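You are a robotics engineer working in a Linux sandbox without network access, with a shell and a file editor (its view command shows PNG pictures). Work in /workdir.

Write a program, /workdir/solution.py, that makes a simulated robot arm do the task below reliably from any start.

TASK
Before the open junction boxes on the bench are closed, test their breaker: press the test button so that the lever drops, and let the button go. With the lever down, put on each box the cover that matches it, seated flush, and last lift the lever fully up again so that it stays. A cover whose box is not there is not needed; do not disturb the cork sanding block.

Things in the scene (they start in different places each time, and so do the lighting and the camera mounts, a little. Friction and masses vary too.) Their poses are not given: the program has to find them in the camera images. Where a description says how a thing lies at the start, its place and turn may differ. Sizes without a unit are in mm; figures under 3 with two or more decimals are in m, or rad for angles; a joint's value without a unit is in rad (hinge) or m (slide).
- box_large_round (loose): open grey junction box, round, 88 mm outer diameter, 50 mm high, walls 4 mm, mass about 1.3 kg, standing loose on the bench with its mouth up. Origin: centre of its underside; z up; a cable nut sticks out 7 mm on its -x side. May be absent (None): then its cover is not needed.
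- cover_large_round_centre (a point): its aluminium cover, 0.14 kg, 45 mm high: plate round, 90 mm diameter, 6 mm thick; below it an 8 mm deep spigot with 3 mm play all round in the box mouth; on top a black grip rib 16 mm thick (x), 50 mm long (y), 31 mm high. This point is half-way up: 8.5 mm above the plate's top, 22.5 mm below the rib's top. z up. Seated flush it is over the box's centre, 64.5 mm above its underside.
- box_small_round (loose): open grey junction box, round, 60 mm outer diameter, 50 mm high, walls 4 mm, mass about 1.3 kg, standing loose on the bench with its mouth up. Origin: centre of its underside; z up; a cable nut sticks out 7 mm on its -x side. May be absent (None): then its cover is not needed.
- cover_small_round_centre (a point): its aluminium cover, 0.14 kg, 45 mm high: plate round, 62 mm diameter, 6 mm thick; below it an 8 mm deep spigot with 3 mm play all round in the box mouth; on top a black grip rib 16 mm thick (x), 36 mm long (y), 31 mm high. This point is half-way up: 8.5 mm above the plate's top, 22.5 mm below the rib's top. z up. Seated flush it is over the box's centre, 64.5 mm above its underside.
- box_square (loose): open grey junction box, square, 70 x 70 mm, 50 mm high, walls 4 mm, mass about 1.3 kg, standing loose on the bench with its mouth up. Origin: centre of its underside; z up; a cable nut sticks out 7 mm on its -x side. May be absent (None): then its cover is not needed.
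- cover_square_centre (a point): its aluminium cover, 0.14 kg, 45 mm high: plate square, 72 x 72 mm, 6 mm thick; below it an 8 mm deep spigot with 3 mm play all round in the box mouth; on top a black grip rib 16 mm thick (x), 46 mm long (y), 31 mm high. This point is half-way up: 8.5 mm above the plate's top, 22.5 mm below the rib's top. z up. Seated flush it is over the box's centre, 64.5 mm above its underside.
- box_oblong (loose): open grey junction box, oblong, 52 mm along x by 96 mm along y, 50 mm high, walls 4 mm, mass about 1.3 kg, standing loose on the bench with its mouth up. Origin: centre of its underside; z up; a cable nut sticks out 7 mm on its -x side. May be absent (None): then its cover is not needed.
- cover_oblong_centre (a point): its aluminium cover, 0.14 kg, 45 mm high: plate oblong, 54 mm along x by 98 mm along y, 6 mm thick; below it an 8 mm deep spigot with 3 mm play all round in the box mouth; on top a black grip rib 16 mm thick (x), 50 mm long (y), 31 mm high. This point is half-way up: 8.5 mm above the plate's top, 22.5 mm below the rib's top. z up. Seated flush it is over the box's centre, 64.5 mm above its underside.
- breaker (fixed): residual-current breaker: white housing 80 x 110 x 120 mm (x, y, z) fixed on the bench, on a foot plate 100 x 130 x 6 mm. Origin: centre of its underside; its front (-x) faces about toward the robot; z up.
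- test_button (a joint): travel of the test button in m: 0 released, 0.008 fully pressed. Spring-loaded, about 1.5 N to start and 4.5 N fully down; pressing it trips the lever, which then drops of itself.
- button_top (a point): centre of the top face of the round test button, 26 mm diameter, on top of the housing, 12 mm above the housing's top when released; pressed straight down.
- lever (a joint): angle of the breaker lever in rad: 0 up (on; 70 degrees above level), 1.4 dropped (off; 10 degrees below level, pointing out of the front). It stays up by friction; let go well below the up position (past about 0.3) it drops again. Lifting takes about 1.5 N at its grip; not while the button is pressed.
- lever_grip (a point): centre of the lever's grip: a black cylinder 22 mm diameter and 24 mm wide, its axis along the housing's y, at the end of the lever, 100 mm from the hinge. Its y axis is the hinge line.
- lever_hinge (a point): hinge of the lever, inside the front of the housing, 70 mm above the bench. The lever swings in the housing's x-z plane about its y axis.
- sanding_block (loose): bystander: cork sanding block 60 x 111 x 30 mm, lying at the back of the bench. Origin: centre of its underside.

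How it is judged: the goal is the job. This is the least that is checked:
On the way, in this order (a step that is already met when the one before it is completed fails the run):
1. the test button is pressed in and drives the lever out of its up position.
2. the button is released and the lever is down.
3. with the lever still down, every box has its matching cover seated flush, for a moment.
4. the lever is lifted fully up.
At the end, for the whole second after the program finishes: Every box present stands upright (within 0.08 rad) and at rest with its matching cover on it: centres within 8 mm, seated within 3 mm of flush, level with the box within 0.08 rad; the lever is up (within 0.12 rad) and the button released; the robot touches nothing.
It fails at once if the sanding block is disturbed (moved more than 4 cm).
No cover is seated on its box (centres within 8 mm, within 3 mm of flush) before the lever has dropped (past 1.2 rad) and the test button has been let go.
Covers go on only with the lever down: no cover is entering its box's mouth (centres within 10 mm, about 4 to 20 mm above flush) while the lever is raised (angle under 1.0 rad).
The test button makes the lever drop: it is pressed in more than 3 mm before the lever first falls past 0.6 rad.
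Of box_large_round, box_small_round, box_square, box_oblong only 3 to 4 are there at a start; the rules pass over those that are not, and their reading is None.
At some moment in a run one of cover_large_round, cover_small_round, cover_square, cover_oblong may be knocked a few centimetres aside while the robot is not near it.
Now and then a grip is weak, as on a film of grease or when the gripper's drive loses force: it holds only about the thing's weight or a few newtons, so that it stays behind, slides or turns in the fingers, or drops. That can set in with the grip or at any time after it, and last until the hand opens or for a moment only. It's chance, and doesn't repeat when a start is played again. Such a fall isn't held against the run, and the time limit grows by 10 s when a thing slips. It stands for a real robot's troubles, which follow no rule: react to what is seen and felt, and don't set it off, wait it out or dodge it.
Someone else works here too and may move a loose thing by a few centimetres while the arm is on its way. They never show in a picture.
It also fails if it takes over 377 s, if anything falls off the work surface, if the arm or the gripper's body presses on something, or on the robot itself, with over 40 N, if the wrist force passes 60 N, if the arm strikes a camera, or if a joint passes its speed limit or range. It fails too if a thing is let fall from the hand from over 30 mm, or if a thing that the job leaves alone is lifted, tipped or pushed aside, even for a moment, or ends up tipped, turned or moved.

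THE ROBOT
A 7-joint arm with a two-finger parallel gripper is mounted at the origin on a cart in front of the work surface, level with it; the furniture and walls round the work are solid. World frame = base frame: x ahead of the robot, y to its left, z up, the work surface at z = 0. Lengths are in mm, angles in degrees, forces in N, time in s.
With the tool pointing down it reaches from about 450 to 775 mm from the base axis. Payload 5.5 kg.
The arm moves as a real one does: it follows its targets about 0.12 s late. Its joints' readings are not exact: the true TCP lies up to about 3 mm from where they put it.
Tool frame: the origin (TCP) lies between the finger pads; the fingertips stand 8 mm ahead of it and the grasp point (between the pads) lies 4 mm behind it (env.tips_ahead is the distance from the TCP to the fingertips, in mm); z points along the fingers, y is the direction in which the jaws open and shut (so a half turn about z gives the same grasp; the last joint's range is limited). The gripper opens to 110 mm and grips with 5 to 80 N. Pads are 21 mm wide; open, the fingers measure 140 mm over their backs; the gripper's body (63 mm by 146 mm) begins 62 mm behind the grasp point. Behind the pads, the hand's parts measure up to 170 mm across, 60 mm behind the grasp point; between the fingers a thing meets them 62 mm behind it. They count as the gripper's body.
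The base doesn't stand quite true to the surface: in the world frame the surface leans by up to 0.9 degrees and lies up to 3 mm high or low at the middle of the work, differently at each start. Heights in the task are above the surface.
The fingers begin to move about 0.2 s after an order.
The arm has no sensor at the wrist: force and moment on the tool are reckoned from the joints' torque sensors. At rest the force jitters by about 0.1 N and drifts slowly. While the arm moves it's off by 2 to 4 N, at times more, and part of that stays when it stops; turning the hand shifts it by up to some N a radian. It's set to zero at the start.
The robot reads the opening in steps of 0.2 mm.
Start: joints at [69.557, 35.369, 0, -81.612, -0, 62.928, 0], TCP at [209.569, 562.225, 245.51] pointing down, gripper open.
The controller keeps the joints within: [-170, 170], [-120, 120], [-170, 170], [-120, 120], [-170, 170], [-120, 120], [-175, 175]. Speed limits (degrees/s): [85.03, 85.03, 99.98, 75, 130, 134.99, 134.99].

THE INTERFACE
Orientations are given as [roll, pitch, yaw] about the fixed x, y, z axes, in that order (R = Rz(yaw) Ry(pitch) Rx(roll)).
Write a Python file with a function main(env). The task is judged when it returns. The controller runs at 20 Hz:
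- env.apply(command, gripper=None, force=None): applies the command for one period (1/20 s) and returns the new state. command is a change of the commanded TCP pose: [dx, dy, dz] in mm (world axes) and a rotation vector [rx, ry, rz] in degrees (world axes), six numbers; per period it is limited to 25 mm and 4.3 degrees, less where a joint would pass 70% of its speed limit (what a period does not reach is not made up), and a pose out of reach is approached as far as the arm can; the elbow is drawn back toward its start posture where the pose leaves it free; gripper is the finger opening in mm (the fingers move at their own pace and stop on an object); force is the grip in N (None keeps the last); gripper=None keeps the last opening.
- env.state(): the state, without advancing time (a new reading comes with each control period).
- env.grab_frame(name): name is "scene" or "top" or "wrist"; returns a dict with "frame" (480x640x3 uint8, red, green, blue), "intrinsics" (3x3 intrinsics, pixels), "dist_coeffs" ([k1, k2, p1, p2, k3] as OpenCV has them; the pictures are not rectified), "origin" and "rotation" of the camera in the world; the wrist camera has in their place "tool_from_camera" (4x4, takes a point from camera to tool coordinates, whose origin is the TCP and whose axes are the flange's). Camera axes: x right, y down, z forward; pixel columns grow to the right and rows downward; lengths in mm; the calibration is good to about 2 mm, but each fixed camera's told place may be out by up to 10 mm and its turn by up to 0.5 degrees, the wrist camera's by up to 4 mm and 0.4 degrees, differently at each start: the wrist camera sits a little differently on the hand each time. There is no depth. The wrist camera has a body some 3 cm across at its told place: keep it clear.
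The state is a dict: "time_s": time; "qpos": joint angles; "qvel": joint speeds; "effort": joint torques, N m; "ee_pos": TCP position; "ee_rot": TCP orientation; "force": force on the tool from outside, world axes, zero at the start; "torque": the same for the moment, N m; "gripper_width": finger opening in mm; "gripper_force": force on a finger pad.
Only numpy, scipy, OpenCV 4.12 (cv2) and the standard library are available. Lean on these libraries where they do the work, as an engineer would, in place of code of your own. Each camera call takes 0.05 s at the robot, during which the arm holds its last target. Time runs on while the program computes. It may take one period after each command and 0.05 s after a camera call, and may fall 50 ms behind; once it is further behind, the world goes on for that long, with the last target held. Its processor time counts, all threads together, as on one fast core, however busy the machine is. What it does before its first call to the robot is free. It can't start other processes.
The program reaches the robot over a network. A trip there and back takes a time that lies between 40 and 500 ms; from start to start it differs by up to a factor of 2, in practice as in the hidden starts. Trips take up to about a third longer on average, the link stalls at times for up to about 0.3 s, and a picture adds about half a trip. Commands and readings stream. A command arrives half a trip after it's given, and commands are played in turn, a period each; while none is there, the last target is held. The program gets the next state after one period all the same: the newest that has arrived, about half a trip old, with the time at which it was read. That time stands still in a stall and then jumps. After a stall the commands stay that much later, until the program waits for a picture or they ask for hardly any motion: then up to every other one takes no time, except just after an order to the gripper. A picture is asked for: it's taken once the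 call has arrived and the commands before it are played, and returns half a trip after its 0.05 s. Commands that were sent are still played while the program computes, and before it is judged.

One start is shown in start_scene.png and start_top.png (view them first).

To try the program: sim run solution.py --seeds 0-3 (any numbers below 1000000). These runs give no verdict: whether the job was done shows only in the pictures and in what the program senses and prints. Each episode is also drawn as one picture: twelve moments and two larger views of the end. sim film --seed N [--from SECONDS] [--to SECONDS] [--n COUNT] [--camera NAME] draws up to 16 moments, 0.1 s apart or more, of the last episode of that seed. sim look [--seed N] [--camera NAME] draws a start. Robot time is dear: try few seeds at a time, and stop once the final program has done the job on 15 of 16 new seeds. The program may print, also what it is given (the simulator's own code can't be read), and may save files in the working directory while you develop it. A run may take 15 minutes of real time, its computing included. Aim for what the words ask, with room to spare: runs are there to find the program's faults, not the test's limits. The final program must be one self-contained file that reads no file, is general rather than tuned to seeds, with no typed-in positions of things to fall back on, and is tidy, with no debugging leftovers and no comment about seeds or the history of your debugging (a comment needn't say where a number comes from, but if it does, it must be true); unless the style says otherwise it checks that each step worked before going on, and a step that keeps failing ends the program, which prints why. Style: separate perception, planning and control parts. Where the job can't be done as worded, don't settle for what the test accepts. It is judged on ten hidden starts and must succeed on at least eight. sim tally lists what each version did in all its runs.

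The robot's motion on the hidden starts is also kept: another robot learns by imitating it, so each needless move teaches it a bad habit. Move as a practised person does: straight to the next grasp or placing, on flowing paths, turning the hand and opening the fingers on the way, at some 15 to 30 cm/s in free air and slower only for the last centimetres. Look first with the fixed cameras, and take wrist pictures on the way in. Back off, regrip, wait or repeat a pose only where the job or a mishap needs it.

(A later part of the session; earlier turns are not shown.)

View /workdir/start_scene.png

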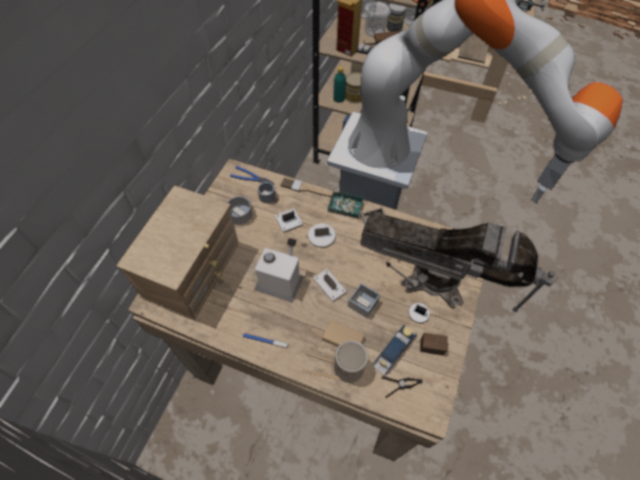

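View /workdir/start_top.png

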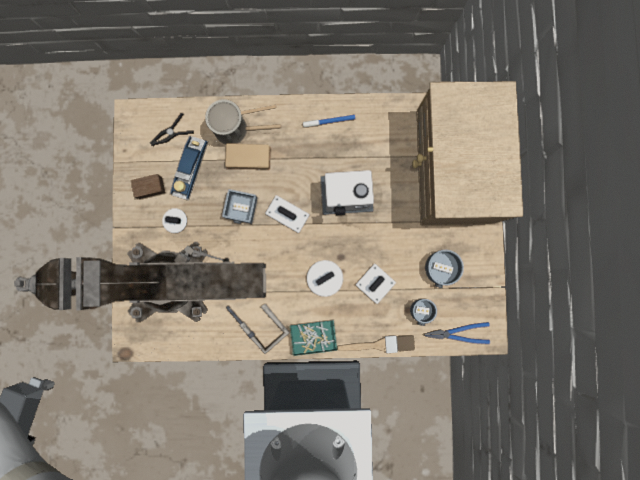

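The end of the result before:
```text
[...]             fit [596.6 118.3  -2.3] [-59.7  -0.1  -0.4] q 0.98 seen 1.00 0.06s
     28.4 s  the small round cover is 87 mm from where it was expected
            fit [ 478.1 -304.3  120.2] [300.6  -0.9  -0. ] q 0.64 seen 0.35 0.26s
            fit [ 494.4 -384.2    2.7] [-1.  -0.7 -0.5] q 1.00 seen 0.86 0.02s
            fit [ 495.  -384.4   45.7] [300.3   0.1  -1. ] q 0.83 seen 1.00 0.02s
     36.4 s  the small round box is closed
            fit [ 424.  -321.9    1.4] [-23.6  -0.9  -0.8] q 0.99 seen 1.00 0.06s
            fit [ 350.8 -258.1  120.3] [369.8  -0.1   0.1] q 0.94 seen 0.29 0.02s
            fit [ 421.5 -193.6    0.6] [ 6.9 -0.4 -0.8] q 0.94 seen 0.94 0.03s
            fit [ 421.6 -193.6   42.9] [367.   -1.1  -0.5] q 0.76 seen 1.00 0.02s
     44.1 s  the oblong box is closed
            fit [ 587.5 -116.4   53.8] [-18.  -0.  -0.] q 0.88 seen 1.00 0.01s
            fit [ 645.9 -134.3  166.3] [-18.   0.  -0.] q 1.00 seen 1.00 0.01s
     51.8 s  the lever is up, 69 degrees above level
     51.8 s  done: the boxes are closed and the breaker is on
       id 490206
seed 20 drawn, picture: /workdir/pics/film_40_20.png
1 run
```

```bash
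cd /workdir && sim run solution.py --seeds 100-103 | tee -a val.log
```

```text
seed 100: ran (56.35 s, 2.23 s of it while the program computed)
  peaks (forces smoothed over 0.04 s; joint_speed as a share of its limit): {'wrist_N': 21.5, 'joint_speed': 0.53}; upsets: ['cover_oblong knocked at 7.9 s']
  printed:
      8.9 s  the button has tripped the lever
     18.3 s  the large round box is closed
     28.1 s  the square box is closed
     31.4 s  the oblong cover is 35 mm from where it was expected
     38.1 s  the oblong box is closed
     46.4 s  the small round box is closed
     54.5 s  the lever is up, 69 degrees above level
     54.5 s  done: the boxes are closed and the breaker is on
seed 101: ran (62.93 s, 1.92 s of it while the program computed)
  peaks (forces smoothed over 0.04 s; joint_speed as a share of its limit): {'wrist_N': 17.51, 'joint_speed': 0.58}; upsets: ['cover_large_round knocked at 33.3 s']
  printed:
      8.6 s  the button has tripped the lever
     13.8 s  the large round cover slipped out of the fingers
     23.1 s  the large round box is closed
     32.0 s  the small round box is closed
     40.1 s  the square box is closed
     52.9 s  the oblong box is closed
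     61.0 s  the lever is up, 68 degrees above level
     61.0 s  done: the boxes are closed and the breaker is on
seed 102: ran (47.82 s, 1.63 s of it while the program computed)
  peaks (forces smoothed over 0.04 s; joint_speed as a share of its limit): {'wrist_N': 16.45, 'joint_speed': 0.55}; upsets: ['cover_large_round was moved 26 mm at 7.0 s', 'cover_square knocked at 10.5 s']
  printed:
      8.2 s  the button has tripped the lever
     17.1 s  the small round box is closed
     18.9 s  the square cover is 41 mm from where it was expected
     21.3 s  the square cover slipped out of the fingers
     29.5 s  the square box is closed
     31.7 s  the large round cover is 30 mm from where it was expected
     38.1 s  the large round box is closed
     45.9 s  the lever is up, 69 degrees above level
     45.9 s  done: the boxes are closed and the breaker is on
seed 103: ran (48.22 s, 1.68 s of it while the program computed)
  peaks (forces smoothed over 0.04 s; joint_speed as a share of its limit): {'wrist_N': 19.9, 'joint_speed': 0.55}; upsets: ['cover_large_round was moved 18 mm at 10.4 s', 'cover_square knocked at 22.7 s']
  printed:
      8.7 s  the button has tripped the lever
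     18.8 s  the oblong box is closed
     21.5 s  the large round cover is 15 mm from where it was expected
     28.4 s  the large round box is closed
     38.3 s  the small round box is closed
     46.2 s  the lever is up, 68 degrees above level
     46.2 s  done: the boxes are closed and the breaker is on
seed 100 drawn, picture: /workdir/pics/film_44_100.png
seed 101 drawn, picture: /workdir/pics/film_44_101.png
seed 102 drawn, picture: /workdir/pics/film_44_102.png
seed 103 drawn, picture: /workdir/pics/film_44_103.png
4 run
```

```bash
cd /workdir && sim film --seed 102 --from 19.5 --to 24 --n 16 --camera wrist; sim film --seed 101 --from 12 --to 16.5 --n 16 --camera wrist; cat > ends.py <<'E'
import cv2,glob,sys,numpy as np
ims=[]
for s in sys.argv[1:]:
    f=sorted(glob.glob(f'pics/film_*_{s}.png'),key=lambda p:int(p.split('_')[1]))[-1]
    im=cv2.imread(f)[675:];top=cv2.resize(im[60:360,680:1140],None,fx=1.5,fy=1.5,interpolation=cv2.INTER_CUBIC)
    ims.append(cv2.putText(np.hstack([im[:450,100:500],top]),s,(5,50),0,1,(0,0,255),2))
while len(ims)%2: ims.append(ims[0]*0)
cv2.imwrite('m.png',np.vstack([np.hstack(ims[i:i+2]) for i in range(0,len(ims),2)]))
E
python3 ends.py 100 101 102 103
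```

View /workdir/m.png

```text
picture: /workdir/pics/part_7_102.png
picture: /workdir/pics/part_8_101.png
```

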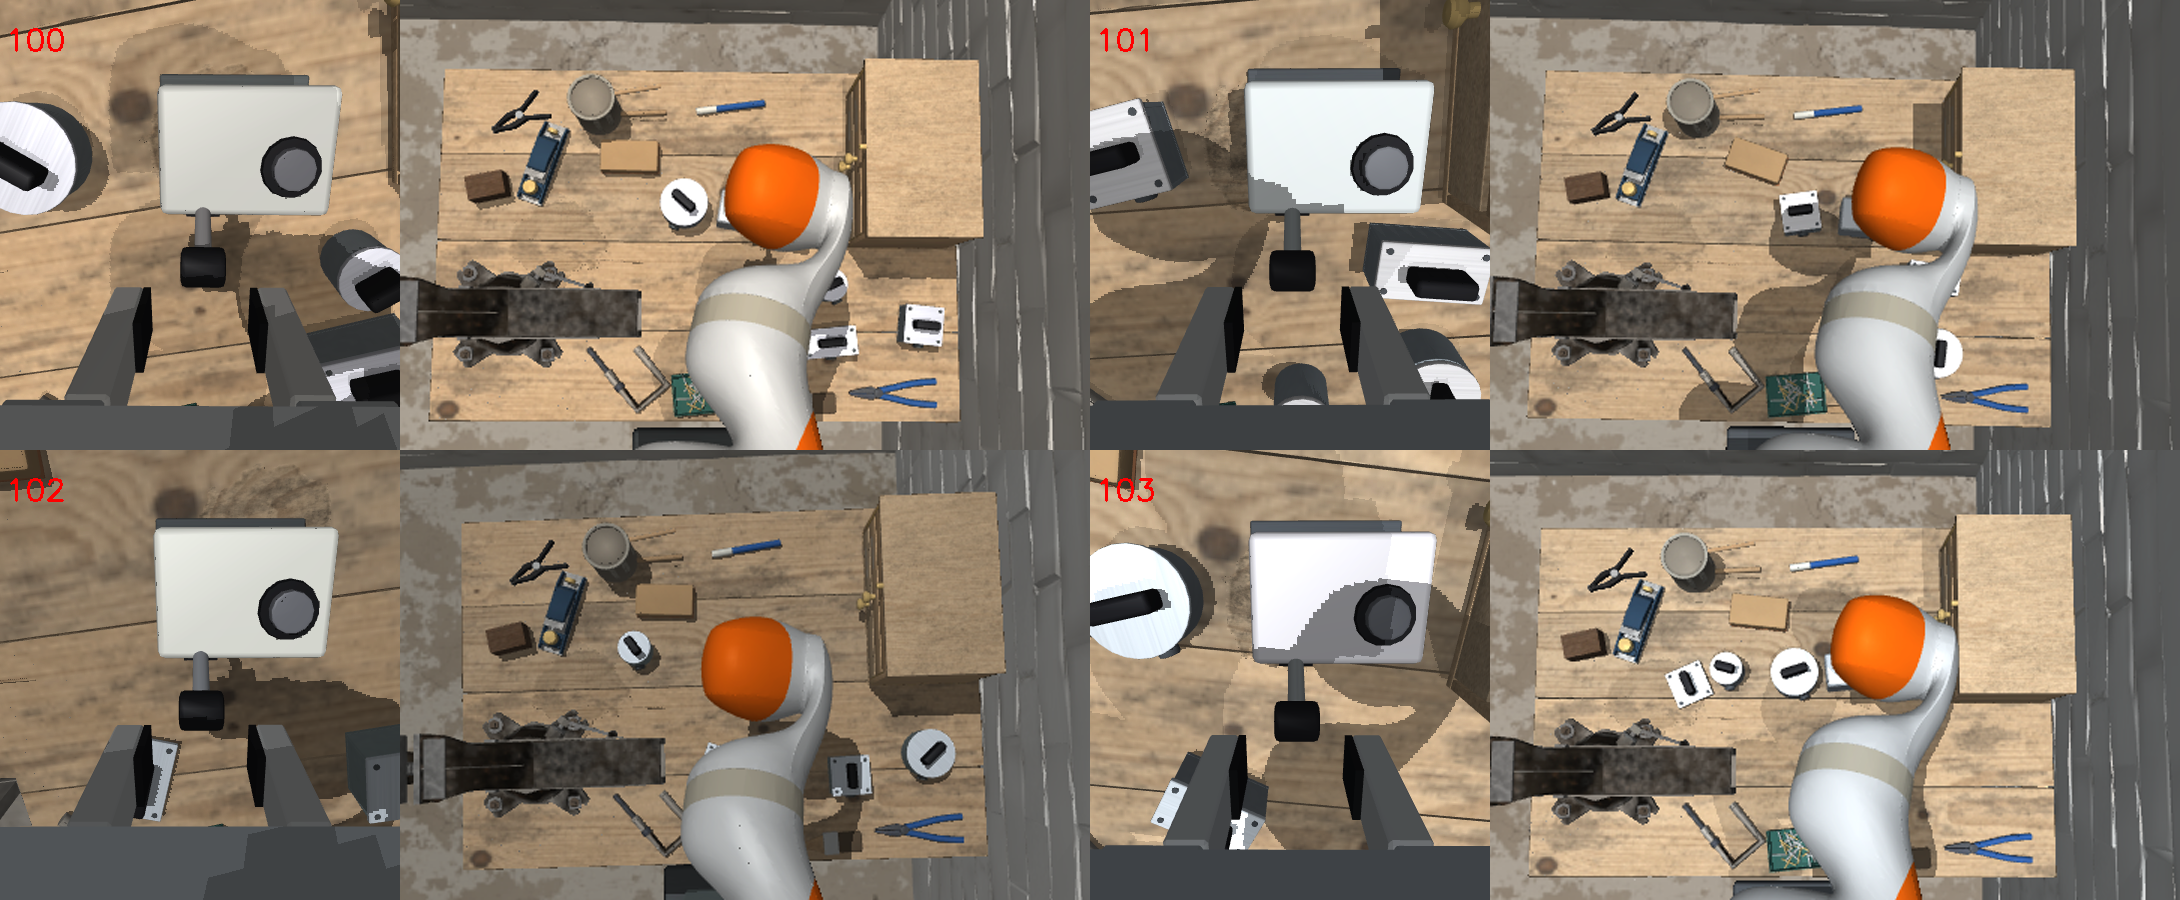

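View /workdir/pics/part_7_102.png

View /workdir/pics/part_8_101.png

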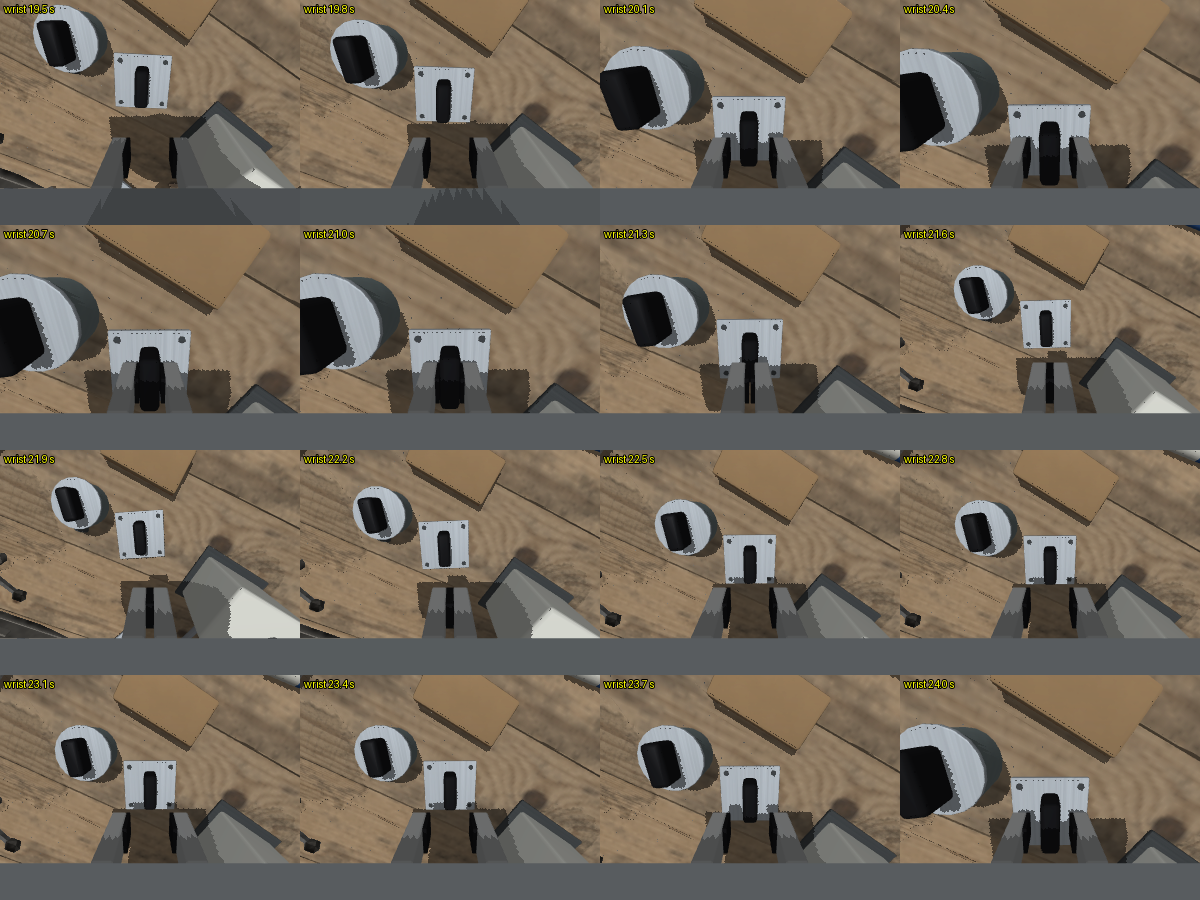

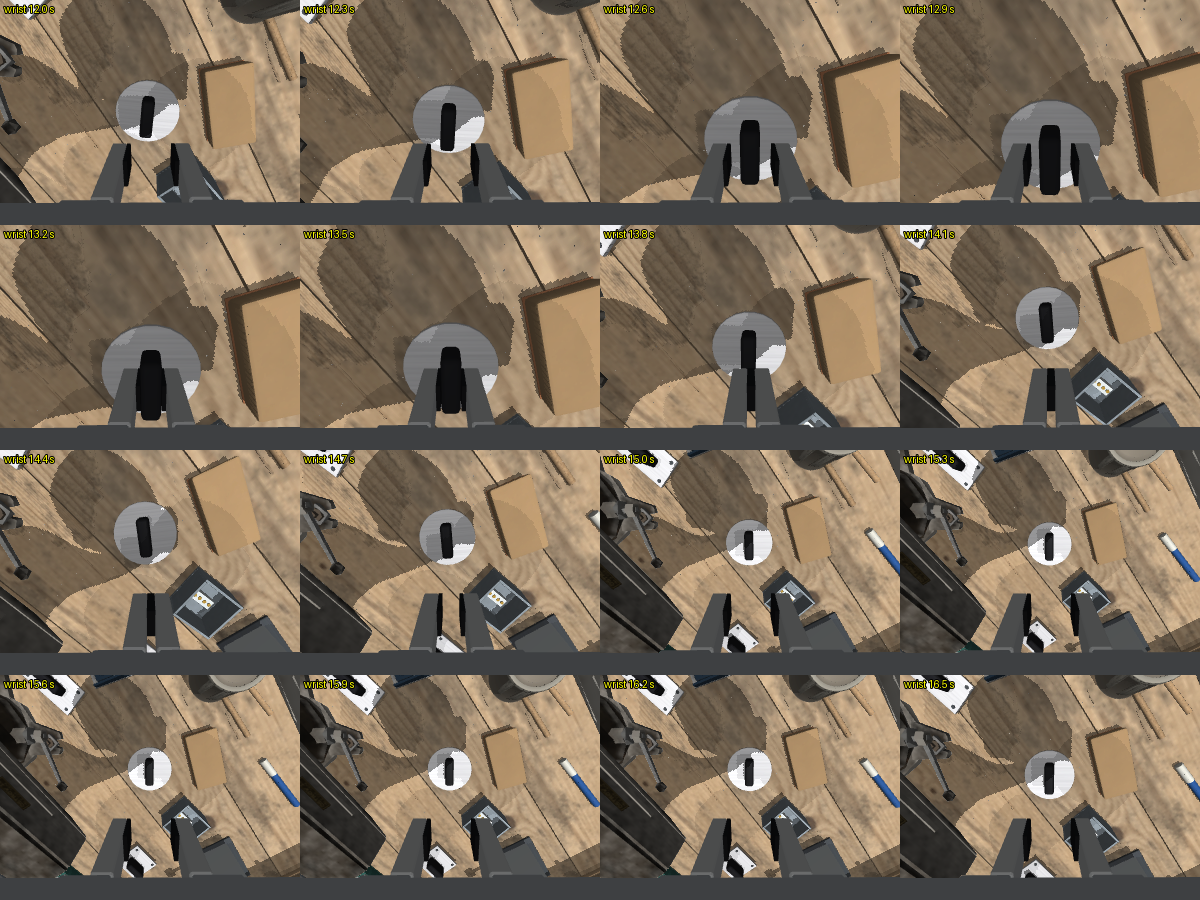

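```bash
cd /workdir && sim run solution.py --seeds 104-109 | tee -a val.log; python3 ends.py 104 105 106 107 108 109
```

View /workdir/m.png

```text
seed 104: ran (50.72 s, 2.68 s of it while the program computed)
  peaks (forces smoothed over 0.04 s; joint_speed as a share of its limit): {'wrist_N': 18.99, 'joint_speed': 0.55}; upsets: ['cover_large_round knocked at 29.3 s']
  printed:
      8.2 s  the button has tripped the lever
     16.8 s  the oblong box is closed
     24.6 s  the large round box is closed
     33.6 s  the square box is closed
     41.7 s  the small round box is closed
     49.0 s  the lever is up, 68 degrees above level
     49.0 s  done: the boxes are closed and the breaker is on
seed 105: ran (58.84 s, 2.21 s of it while the program computed)
  peaks (forces smoothed over 0.04 s; joint_speed as a share of its limit): {'wrist_N': 19.57, 'joint_speed': 0.57}; upsets: ['cover_large_round was moved 29 mm at 9.1 s', 'cover_small_round knocked at 30.8 s']
  printed:
      8.3 s  the square box is in the lever's way: setting it aside
     16.3 s  the button has tripped the lever
     25.3 s  the small round box is closed
     27.2 s  the large round cover is 28 mm from where it was expected
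     33.8 s  the large round box is closed
     42.2 s  the oblong box is closed
     50.3 s  the square box is closed
     57.1 s  the lever is up, 68 degrees above level
     57.1 s  done: the boxes are closed and the breaker is on
seed 106: ran (48.53 s, 2.09 s of it while the program computed)
  peaks (forces smoothed over 0.04 s; joint_speed as a share of its limit): {'wrist_N': 18.96, 'joint_speed': 0.58}; upsets: ['cover_small_round knocked at 43.7 s']
  printed:
      8.1 s  the button has tripped the lever
     18.8 s  the small round box is closed
     28.9 s  the large round box is closed
     39.2 s  the oblong box is closed
     46.8 s  the lever is up, 69 degrees above level
     46.8 s  done: the boxes are closed and the breaker is on
seed 107: ran (58.25 s, 1.73 s of it while the program computed)
  peaks (forces smoothed over 0.04 s; joint_speed as a share of its limit): {'wrist_N': 20.25, 'joint_speed': 0.56}; upsets: ['cover_small_round knocked at 54.5 s']
  printed:
      8.5 s  the button has tripped the lever
     17.2 s  the large round box is closed
     29.1 s  the square box is closed
     37.5 s  the small round box is closed
     47.6 s  the oblong box is closed
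     56.4 s  the lever is up, 68 degrees above level
     56.4 s  done: the boxes are closed and the breaker is on
seed 108: ran (51.93 s, 2.27 s of it while the program computed)
  peaks (forces smoothed over 0.04 s; joint_speed as a share of its limit): {'wrist_N': 20.95, 'joint_speed': 0.57}; upsets: ['cover_large_round was moved 27 mm at 4.1 s']
  printed:
      5.8 s  the large round cover is 27 mm from where it was expected
      8.0 s  the button has tripped the lever
     16.3 s  the oblong box is closed
     25.0 s  the small round box is closed
     33.3 s  the large round box is closed
     41.9 s  the square box is closed
     50.0 s  the lever is up, 69 degrees above level
     50.0 s  done: the boxes are closed and the breaker is on
seed 109: ran (55.18 s, 2.07 s of it while the program computed)
  peaks (forces smoothed over 0.04 s; joint_speed as a share of its limit): {'wrist_N': 17.09, 'joint_speed': 0.54}
  printed:
      8.2 s  the button has tripped the lever
     17.1 s  the small round box is closed
     27.0 s  the square box is closed
     37.0 s  the oblong box is closed
     45.6 s  the large round box is closed
     53.4 s  the lever is up, 68 degrees above level
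     53.4 s  done: the boxes are closed and the breaker is on
seed 104 drawn, picture: /workdir/pics/film_50_104.png
seed 105 drawn, picture: /workdir/pics/film_50_105.png
seed 106 drawn, picture: /workdir/pics/film_50_106.png
seed 107 drawn, picture: /workdir/pics/film_50_107.png
seed 108 drawn, picture: /workdir/pics/film_50_108.png
seed 109 drawn, picture: /workdir/pics/film_50_109.png
6 run
```

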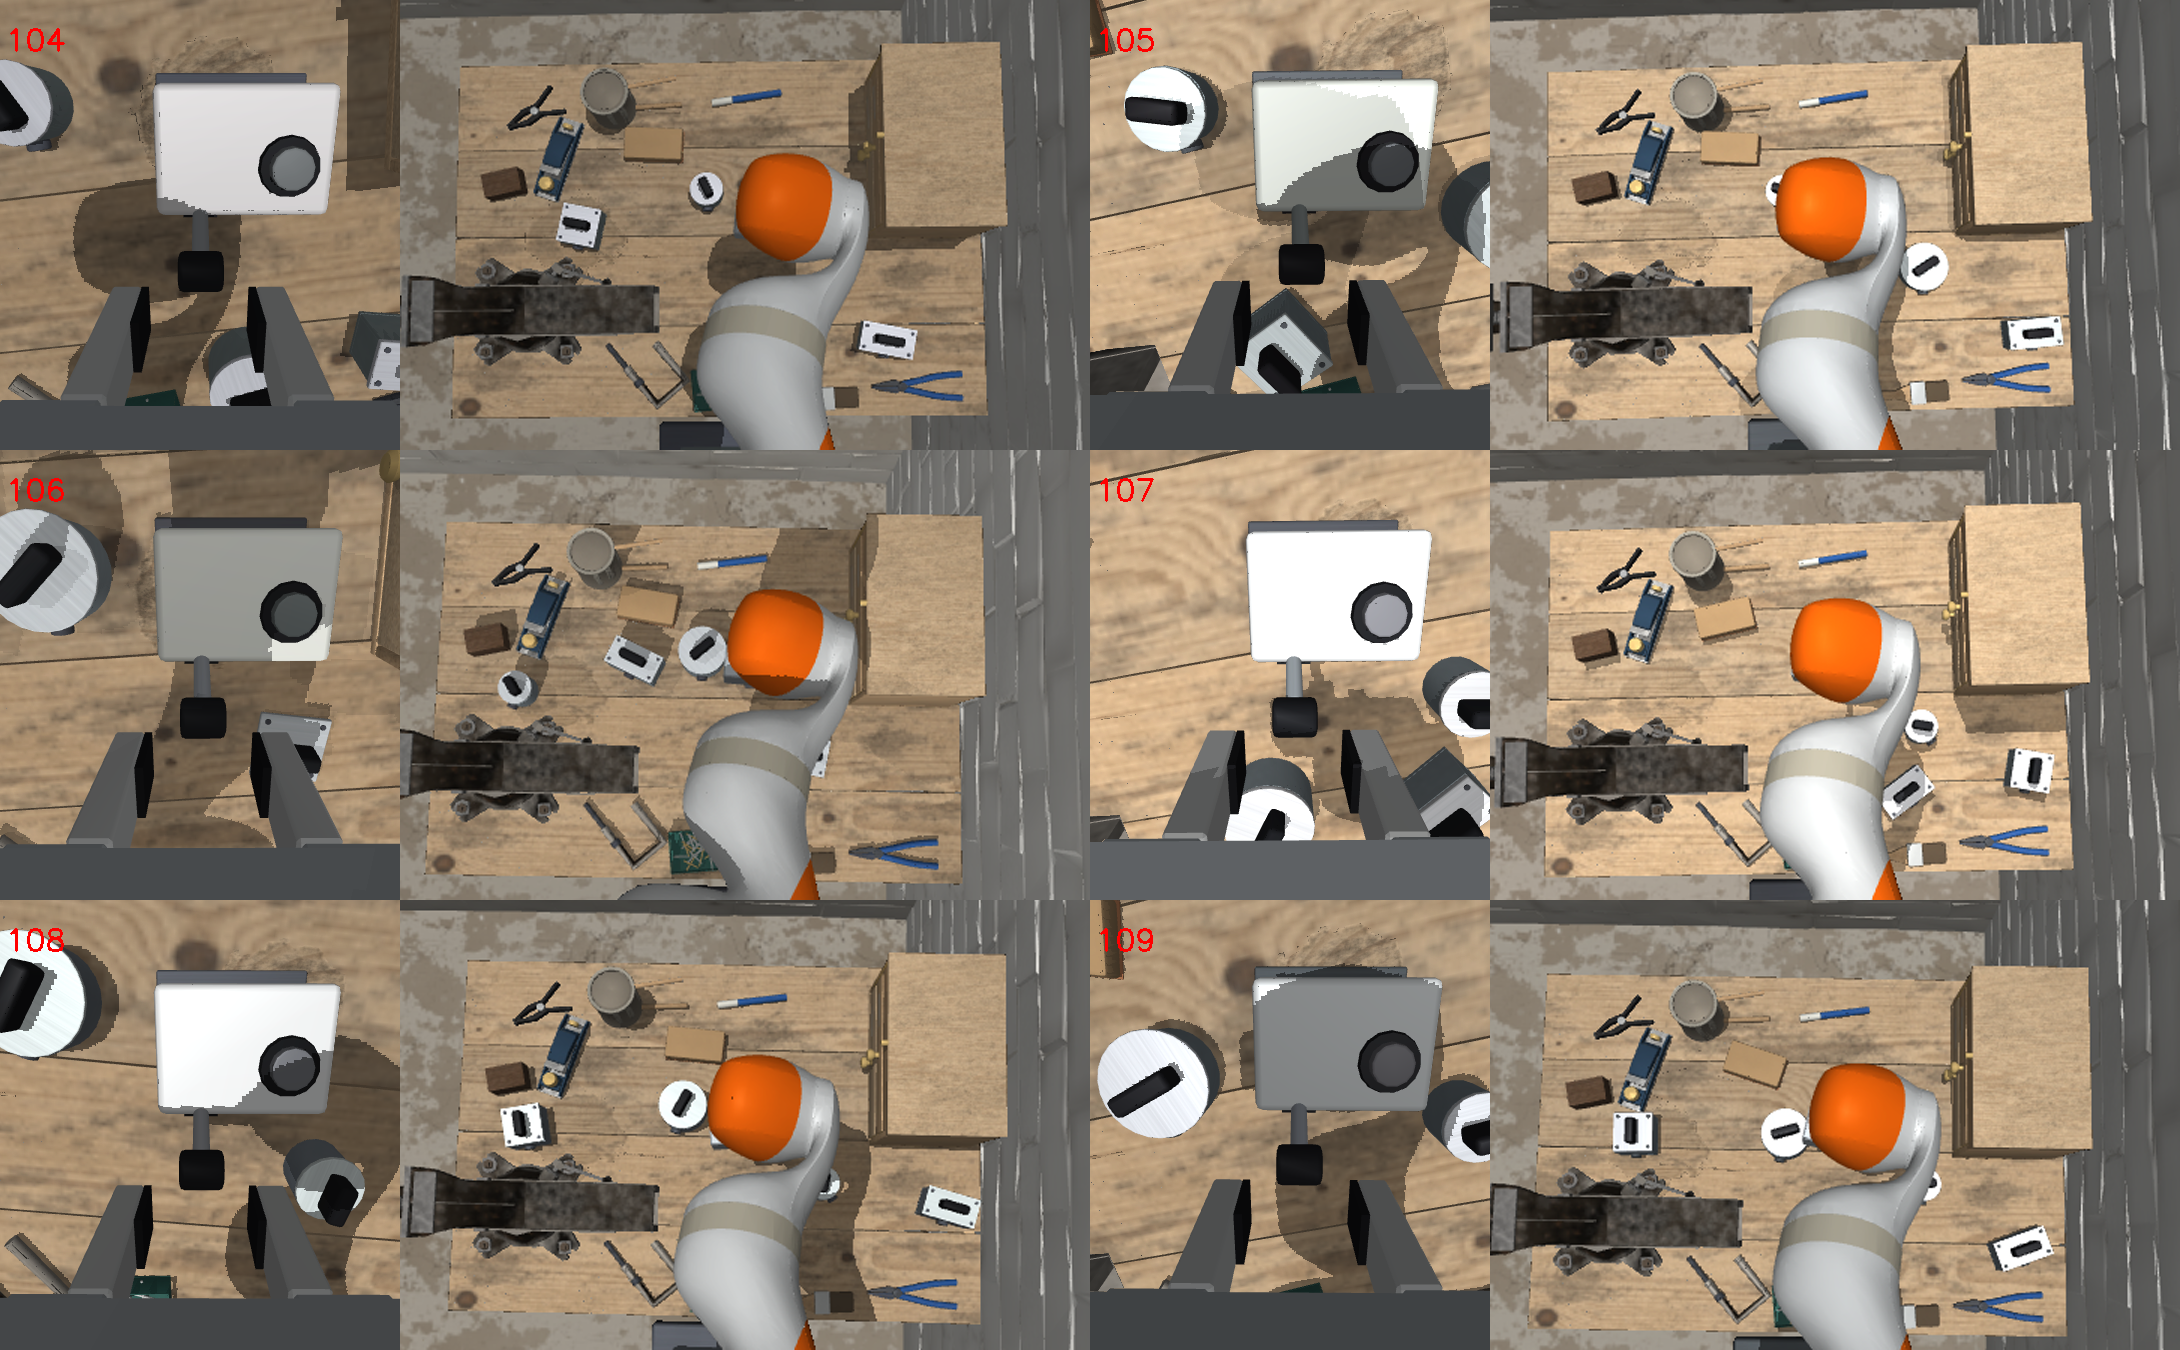

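```bash
cd /workdir && sim run solution.py --seeds 110-115 | tee -a val.log; python3 ends.py 110 111 112 113 114 115
```

View /workdir/m.png

```text
seed 110: ran (51.2 s, 1.82 s of it while the program computed)
  peaks (forces smoothed over 0.04 s; joint_speed as a share of its limit): {'wrist_N': 17.1, 'joint_speed': 0.58}; upsets: ['cover_square knocked at 47.3 s']
  printed:
      7.9 s  the button has tripped the lever
     18.1 s  the square box is closed
     22.9 s  the oblong cover slipped out of the fingers
     31.2 s  the oblong box is closed
     41.4 s  the large round box is closed
     49.5 s  the lever is up, 68 degrees above level
     49.5 s  done: the boxes are closed and the breaker is on
seed 111: ran (54.8 s, 1.76 s of it while the program computed)
  peaks (forces smoothed over 0.04 s; joint_speed as a share of its limit): {'wrist_N': 18.77, 'joint_speed': 0.54}; upsets: ['cover_large_round knocked at 12.4 s']
  printed:
      8.4 s  the button has tripped the lever
     17.7 s  the square box is closed
     19.7 s  the large round cover is 31 mm from where it was expected
     27.4 s  the large round box is closed
     36.2 s  the small round box is closed
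     44.8 s  the oblong box is closed
     52.8 s  the lever is up, 69 degrees above level
     52.8 s  done: the boxes are closed and the breaker is on
seed 112: ran (62.25 s, 3.32 s of it while the program computed)
  peaks (forces smoothed over 0.04 s; joint_speed as a share of its limit): {'wrist_N': 14.5, 'joint_speed': 0.58}; upsets: ['cover_large_round knocked at 52.1 s']
  printed:
      8.1 s  the square cover is in the lever's way: setting it aside
     15.7 s  the button has tripped the lever
     24.2 s  the large round box is closed
     32.4 s  the square box is closed
     42.4 s  the oblong box is closed
     53.0 s  the small round box is closed
     60.5 s  the lever is up, 69 degrees above level
     60.5 s  done: the boxes are closed and the breaker is on
seed 113: ran (55.93 s, 1.7 s of it while the program computed)
  peaks (forces smoothed over 0.04 s; joint_speed as a share of its limit): {'wrist_N': 29.52, 'joint_speed': 0.53}
  printed:
      8.4 s  the button has tripped the lever
     17.6 s  the small round box is closed
     27.0 s  the oblong box is closed
     34.9 s  the square box is closed
     45.9 s  the large round box is closed
     54.0 s  the lever is up, 68 degrees above level
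     54.0 s  done: the boxes are closed and the breaker is on
seed 114: ran (45.98 s, 1.76 s of it while the program computed)
  peaks (forces smoothed over 0.04 s; joint_speed as a share of its limit): {'wrist_N': 19.64, 'joint_speed': 0.58}; upsets: ['cover_large_round knocked at 9.3 s']
  printed:
      8.2 s  the button has tripped the lever
     17.1 s  the small round box is closed
     26.8 s  the square box is closed
     29.2 s  the large round cover is 64 mm from where it was expected
     35.9 s  the large round box is closed
     44.0 s  the lever is up, 67 degrees above level
     44.0 s  done: the boxes are closed and the breaker is on
seed 115: ran (44.41 s, 1.55 s of it while the program computed)
  peaks (forces smoothed over 0.04 s; joint_speed as a share of its limit): {'wrist_N': 19.54, 'joint_speed': 0.58}; upsets: ['cover_large_round knocked at 37.4 s']
  printed:
      8.0 s  the button has tripped the lever
     15.9 s  the small round box is closed
     25.3 s  the oblong box is closed
     35.2 s  the large round box is closed
     42.7 s  the lever is up, 68 degrees above level
     42.7 s  done: the boxes are closed and the breaker is on
seed 110 drawn, picture: /workdir/pics/film_56_110.png
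seed 111 drawn, picture: /workdir/pics/film_56_111.png
seed 112 drawn, picture: /workdir/pics/film_56_112.png
seed 113 drawn, picture: /workdir/pics/film_56_113.png
seed 114 drawn, picture: /workdir/pics/film_56_114.png
seed 115 drawn, picture: /workdir/pics/film_56_115.png
6 run
```

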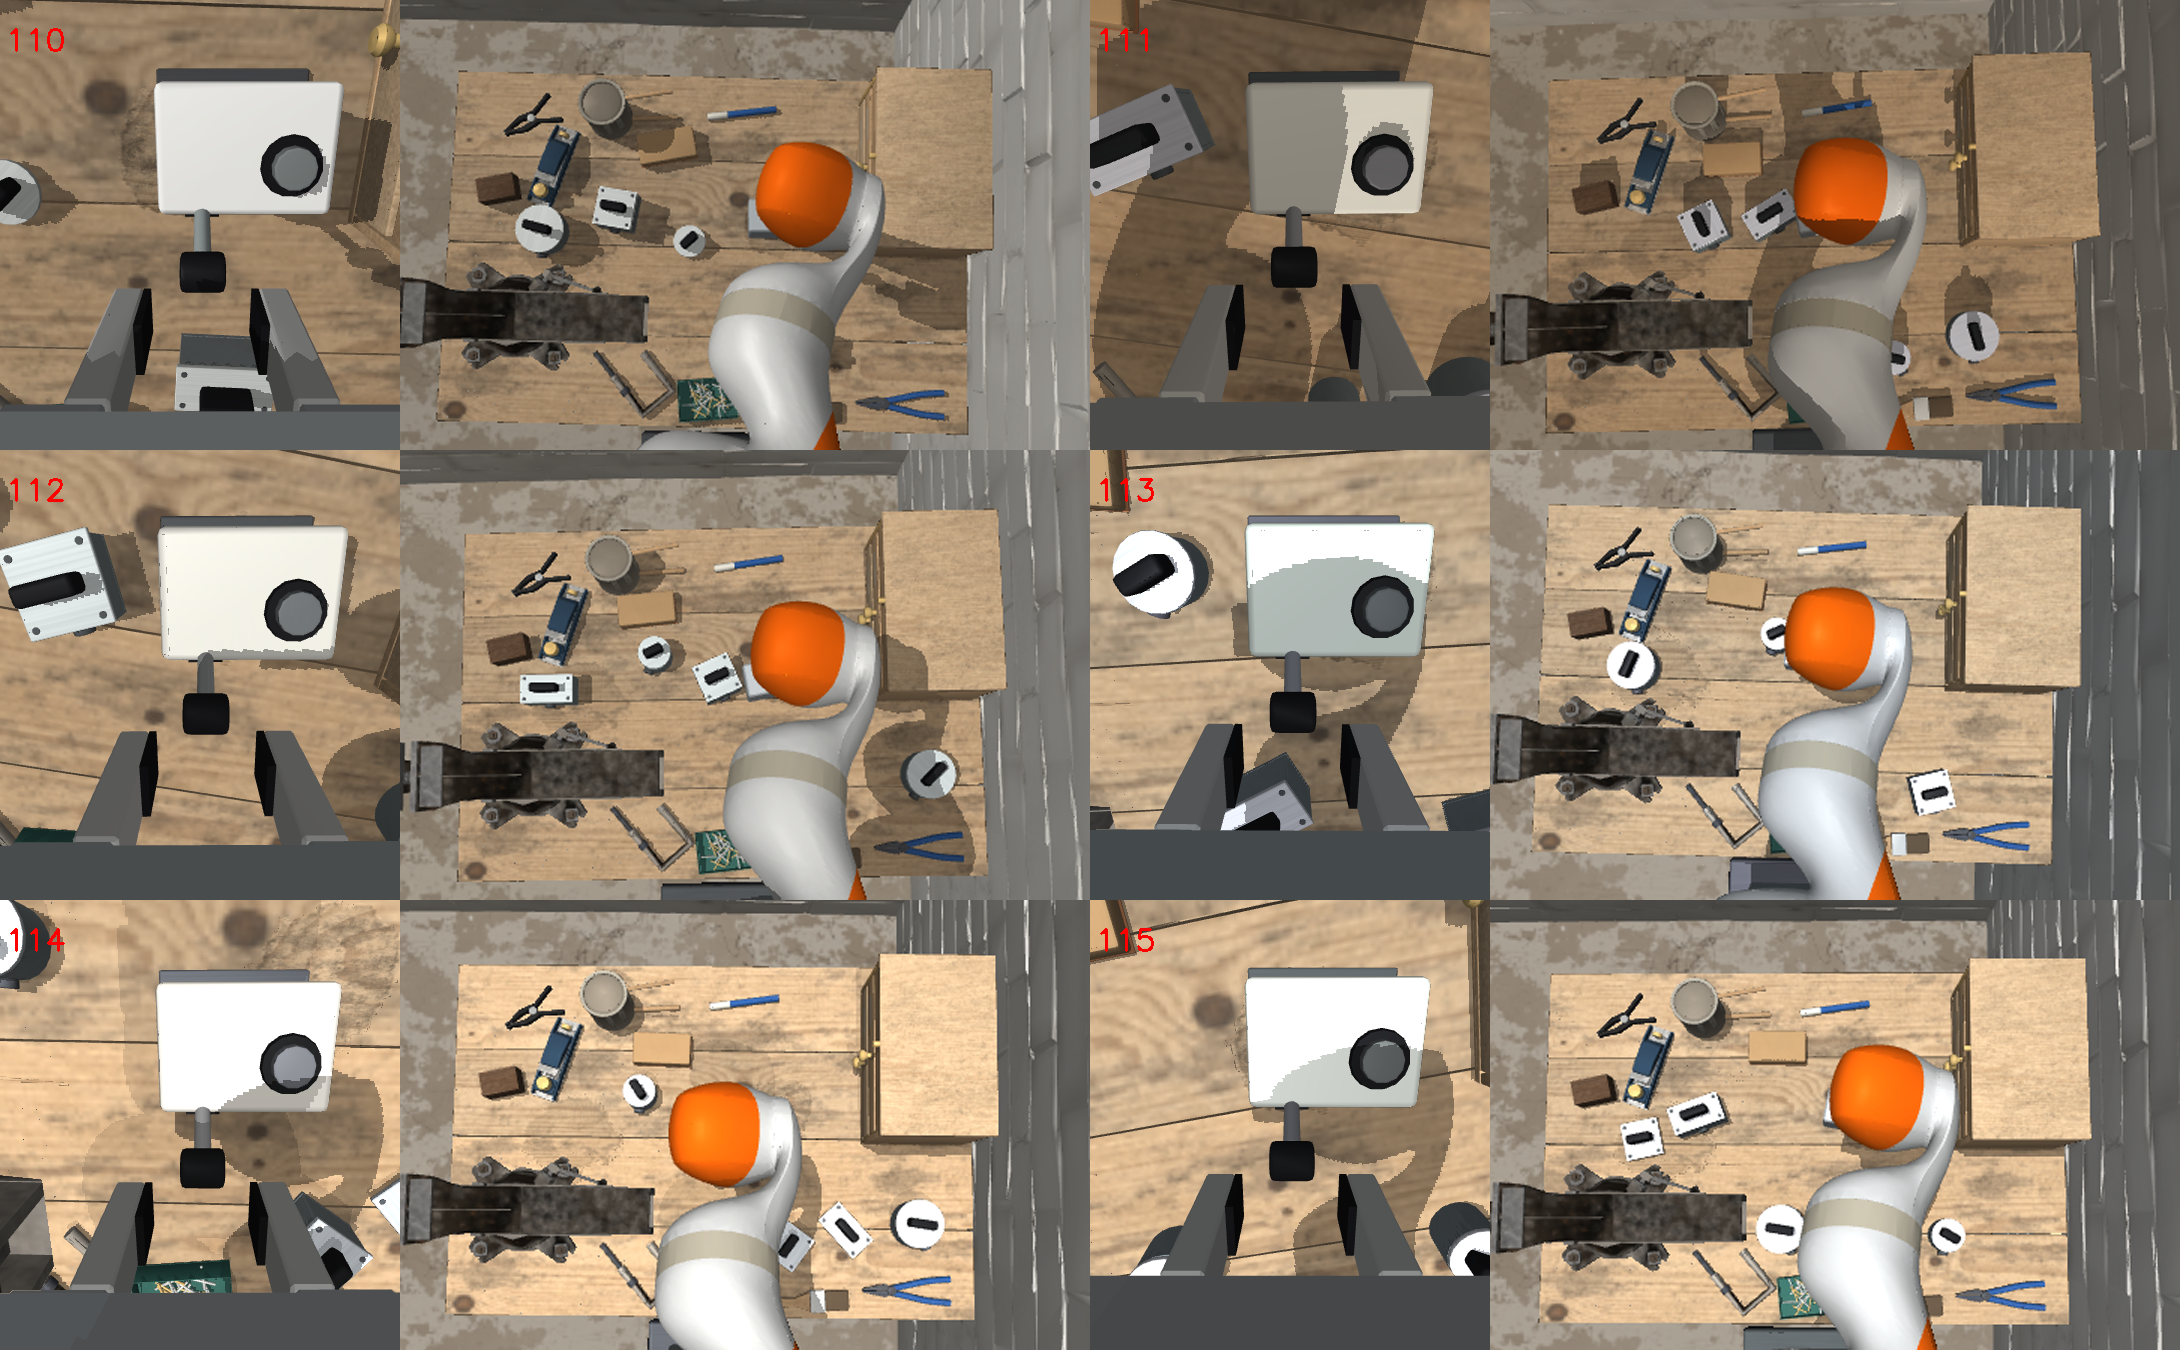

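```bash
cd /workdir && sim film --seed 112 --from 51.9 --to 53.0 --n 4 --camera top; sim film --seed 110 --from 47.1 --to 48.2 --n 4 --camera top; sim film --seed 106 --from 43.5 --to 44.6 --n 4 --camera top;  sim film --seed 107 --from 54.3 --to 55.4 --n 4 --camera top; sim tally | tail -5; grep -c knocked val.log; grep -c "was moved" val.log; python3 - <<'E'
import cv2,glob,numpy as np
ims=[cv2.imread(sorted(glob.glob(f'/workdir/pics/part_*_{s}.png'))[-1]) for s in (112,110,106,107)]
print([i.shape for i in ims]);cv2.imwrite('/workdir/m.png',cv2.resize(np.vstack(ims),None,fx=1.6,fy=1.6,interpolation=cv2.INTER_CUBIC))
E
```

View /workdir/m.png

```text
picture: /workdir/pics/part_9_112.png
picture: /workdir/pics/part_10_110.png
picture: /workdir/pics/part_11_106.png
picture: /workdir/pics/part_12_107.png
version 8, dbg.py: 6 runs, on seeds 16-21; peak wrist force 30 N, highest fall 0 mm, largest shift of a thing to be left alone 0 mm
version 9, dbg.py: 1 runs, on seeds 3; peak wrist force 62 N, highest fall 48 mm, largest shift of a thing to be left alone 0 mm
version 10, dbg.py: 1 runs, on seeds 3; peak wrist force 6 N, highest fall 52 mm, largest shift of a thing to be left alone 0 mm
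version 11, dbg.py: 1 runs, on seeds 20; peak wrist force 18 N, highest fall 81 mm, largest shift of a thing to be left alone 0 mm
version 12, solution.py as it stands: 16 runs, on seeds 100-115; peak wrist force 30 N, highest fall 0 mm, largest shift of a thing to be left alone 0 mm
13
4
[(900, 1200, 3), (900, 1200, 3), (900, 1200, 3), (900, 1200, 3)]
```

```text
read_image /workdir/m.png failed: ret.returncode=1, ret.stderr=b'convert: the picture is 1920x5760 pixels; each side may be at most 4096\n'
```

```bash
cd /workdir && python3 - <<'E'
import cv2,glob,numpy as np
out=[]
for s in (112,110,106,107):
    i=cv2.imread(sorted(glob.glob(f'/workdir/pics/part_*_{s}.png'))[-1])
    a,b=i[:450,:600],i[450:,600:]
    out.append(np.hstack([cv2.resize(x[110:330,110:510],None,fx=2,fy=2,interpolation=cv2.INTER_CUBIC) for x in (a,b)]))
cv2.imwrite('m.png',np.vstack(out))
E
grep -o "knocked at" val.log | wc -l
```

View /workdir/m.png

```text
13
```

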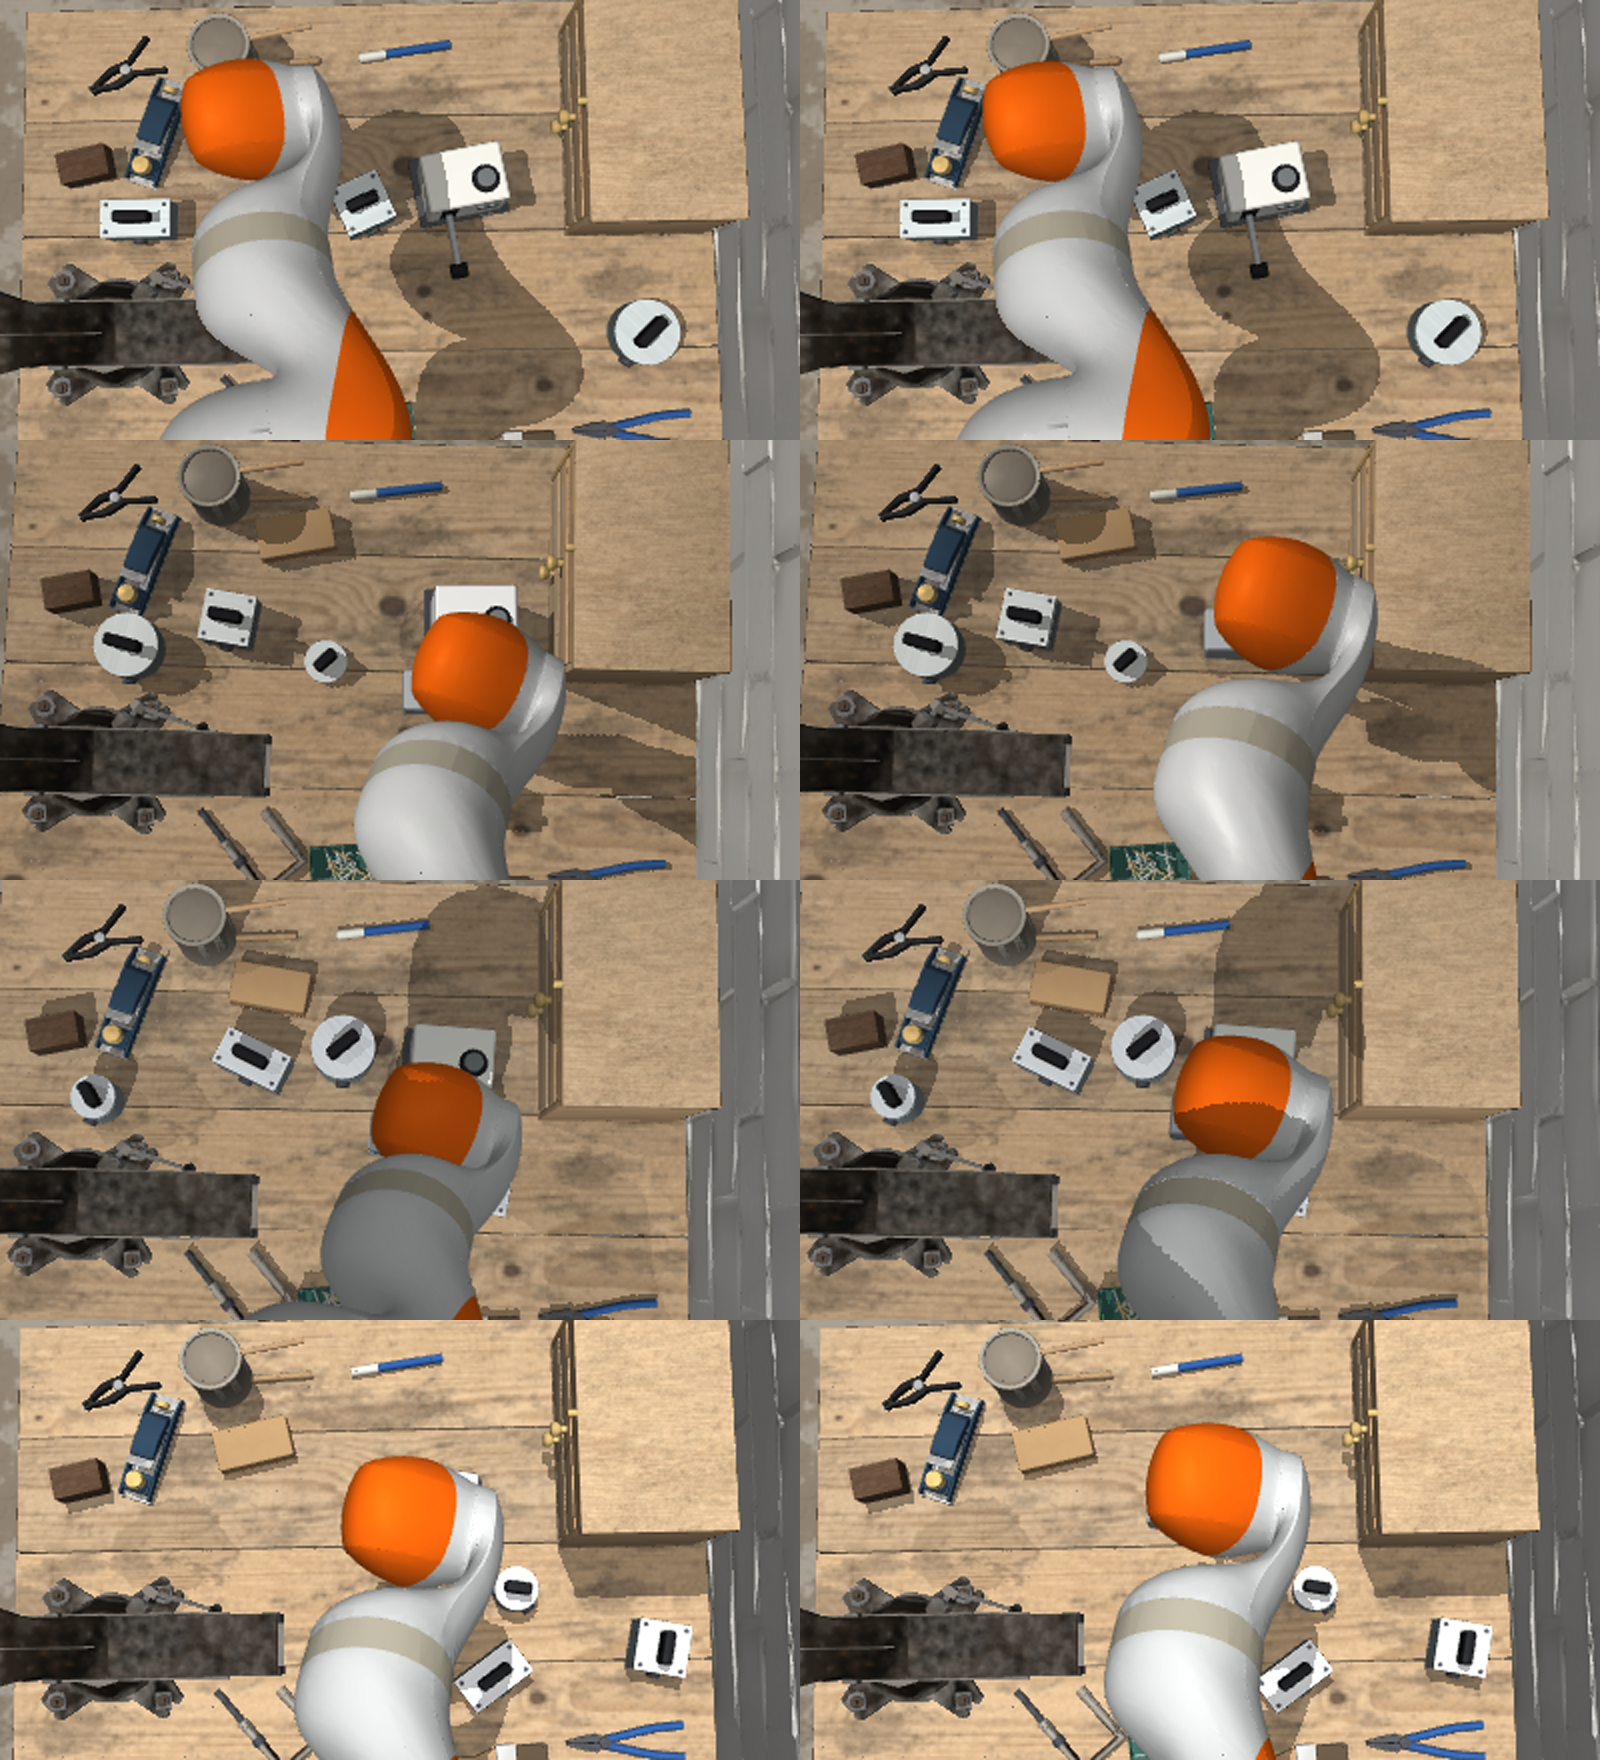

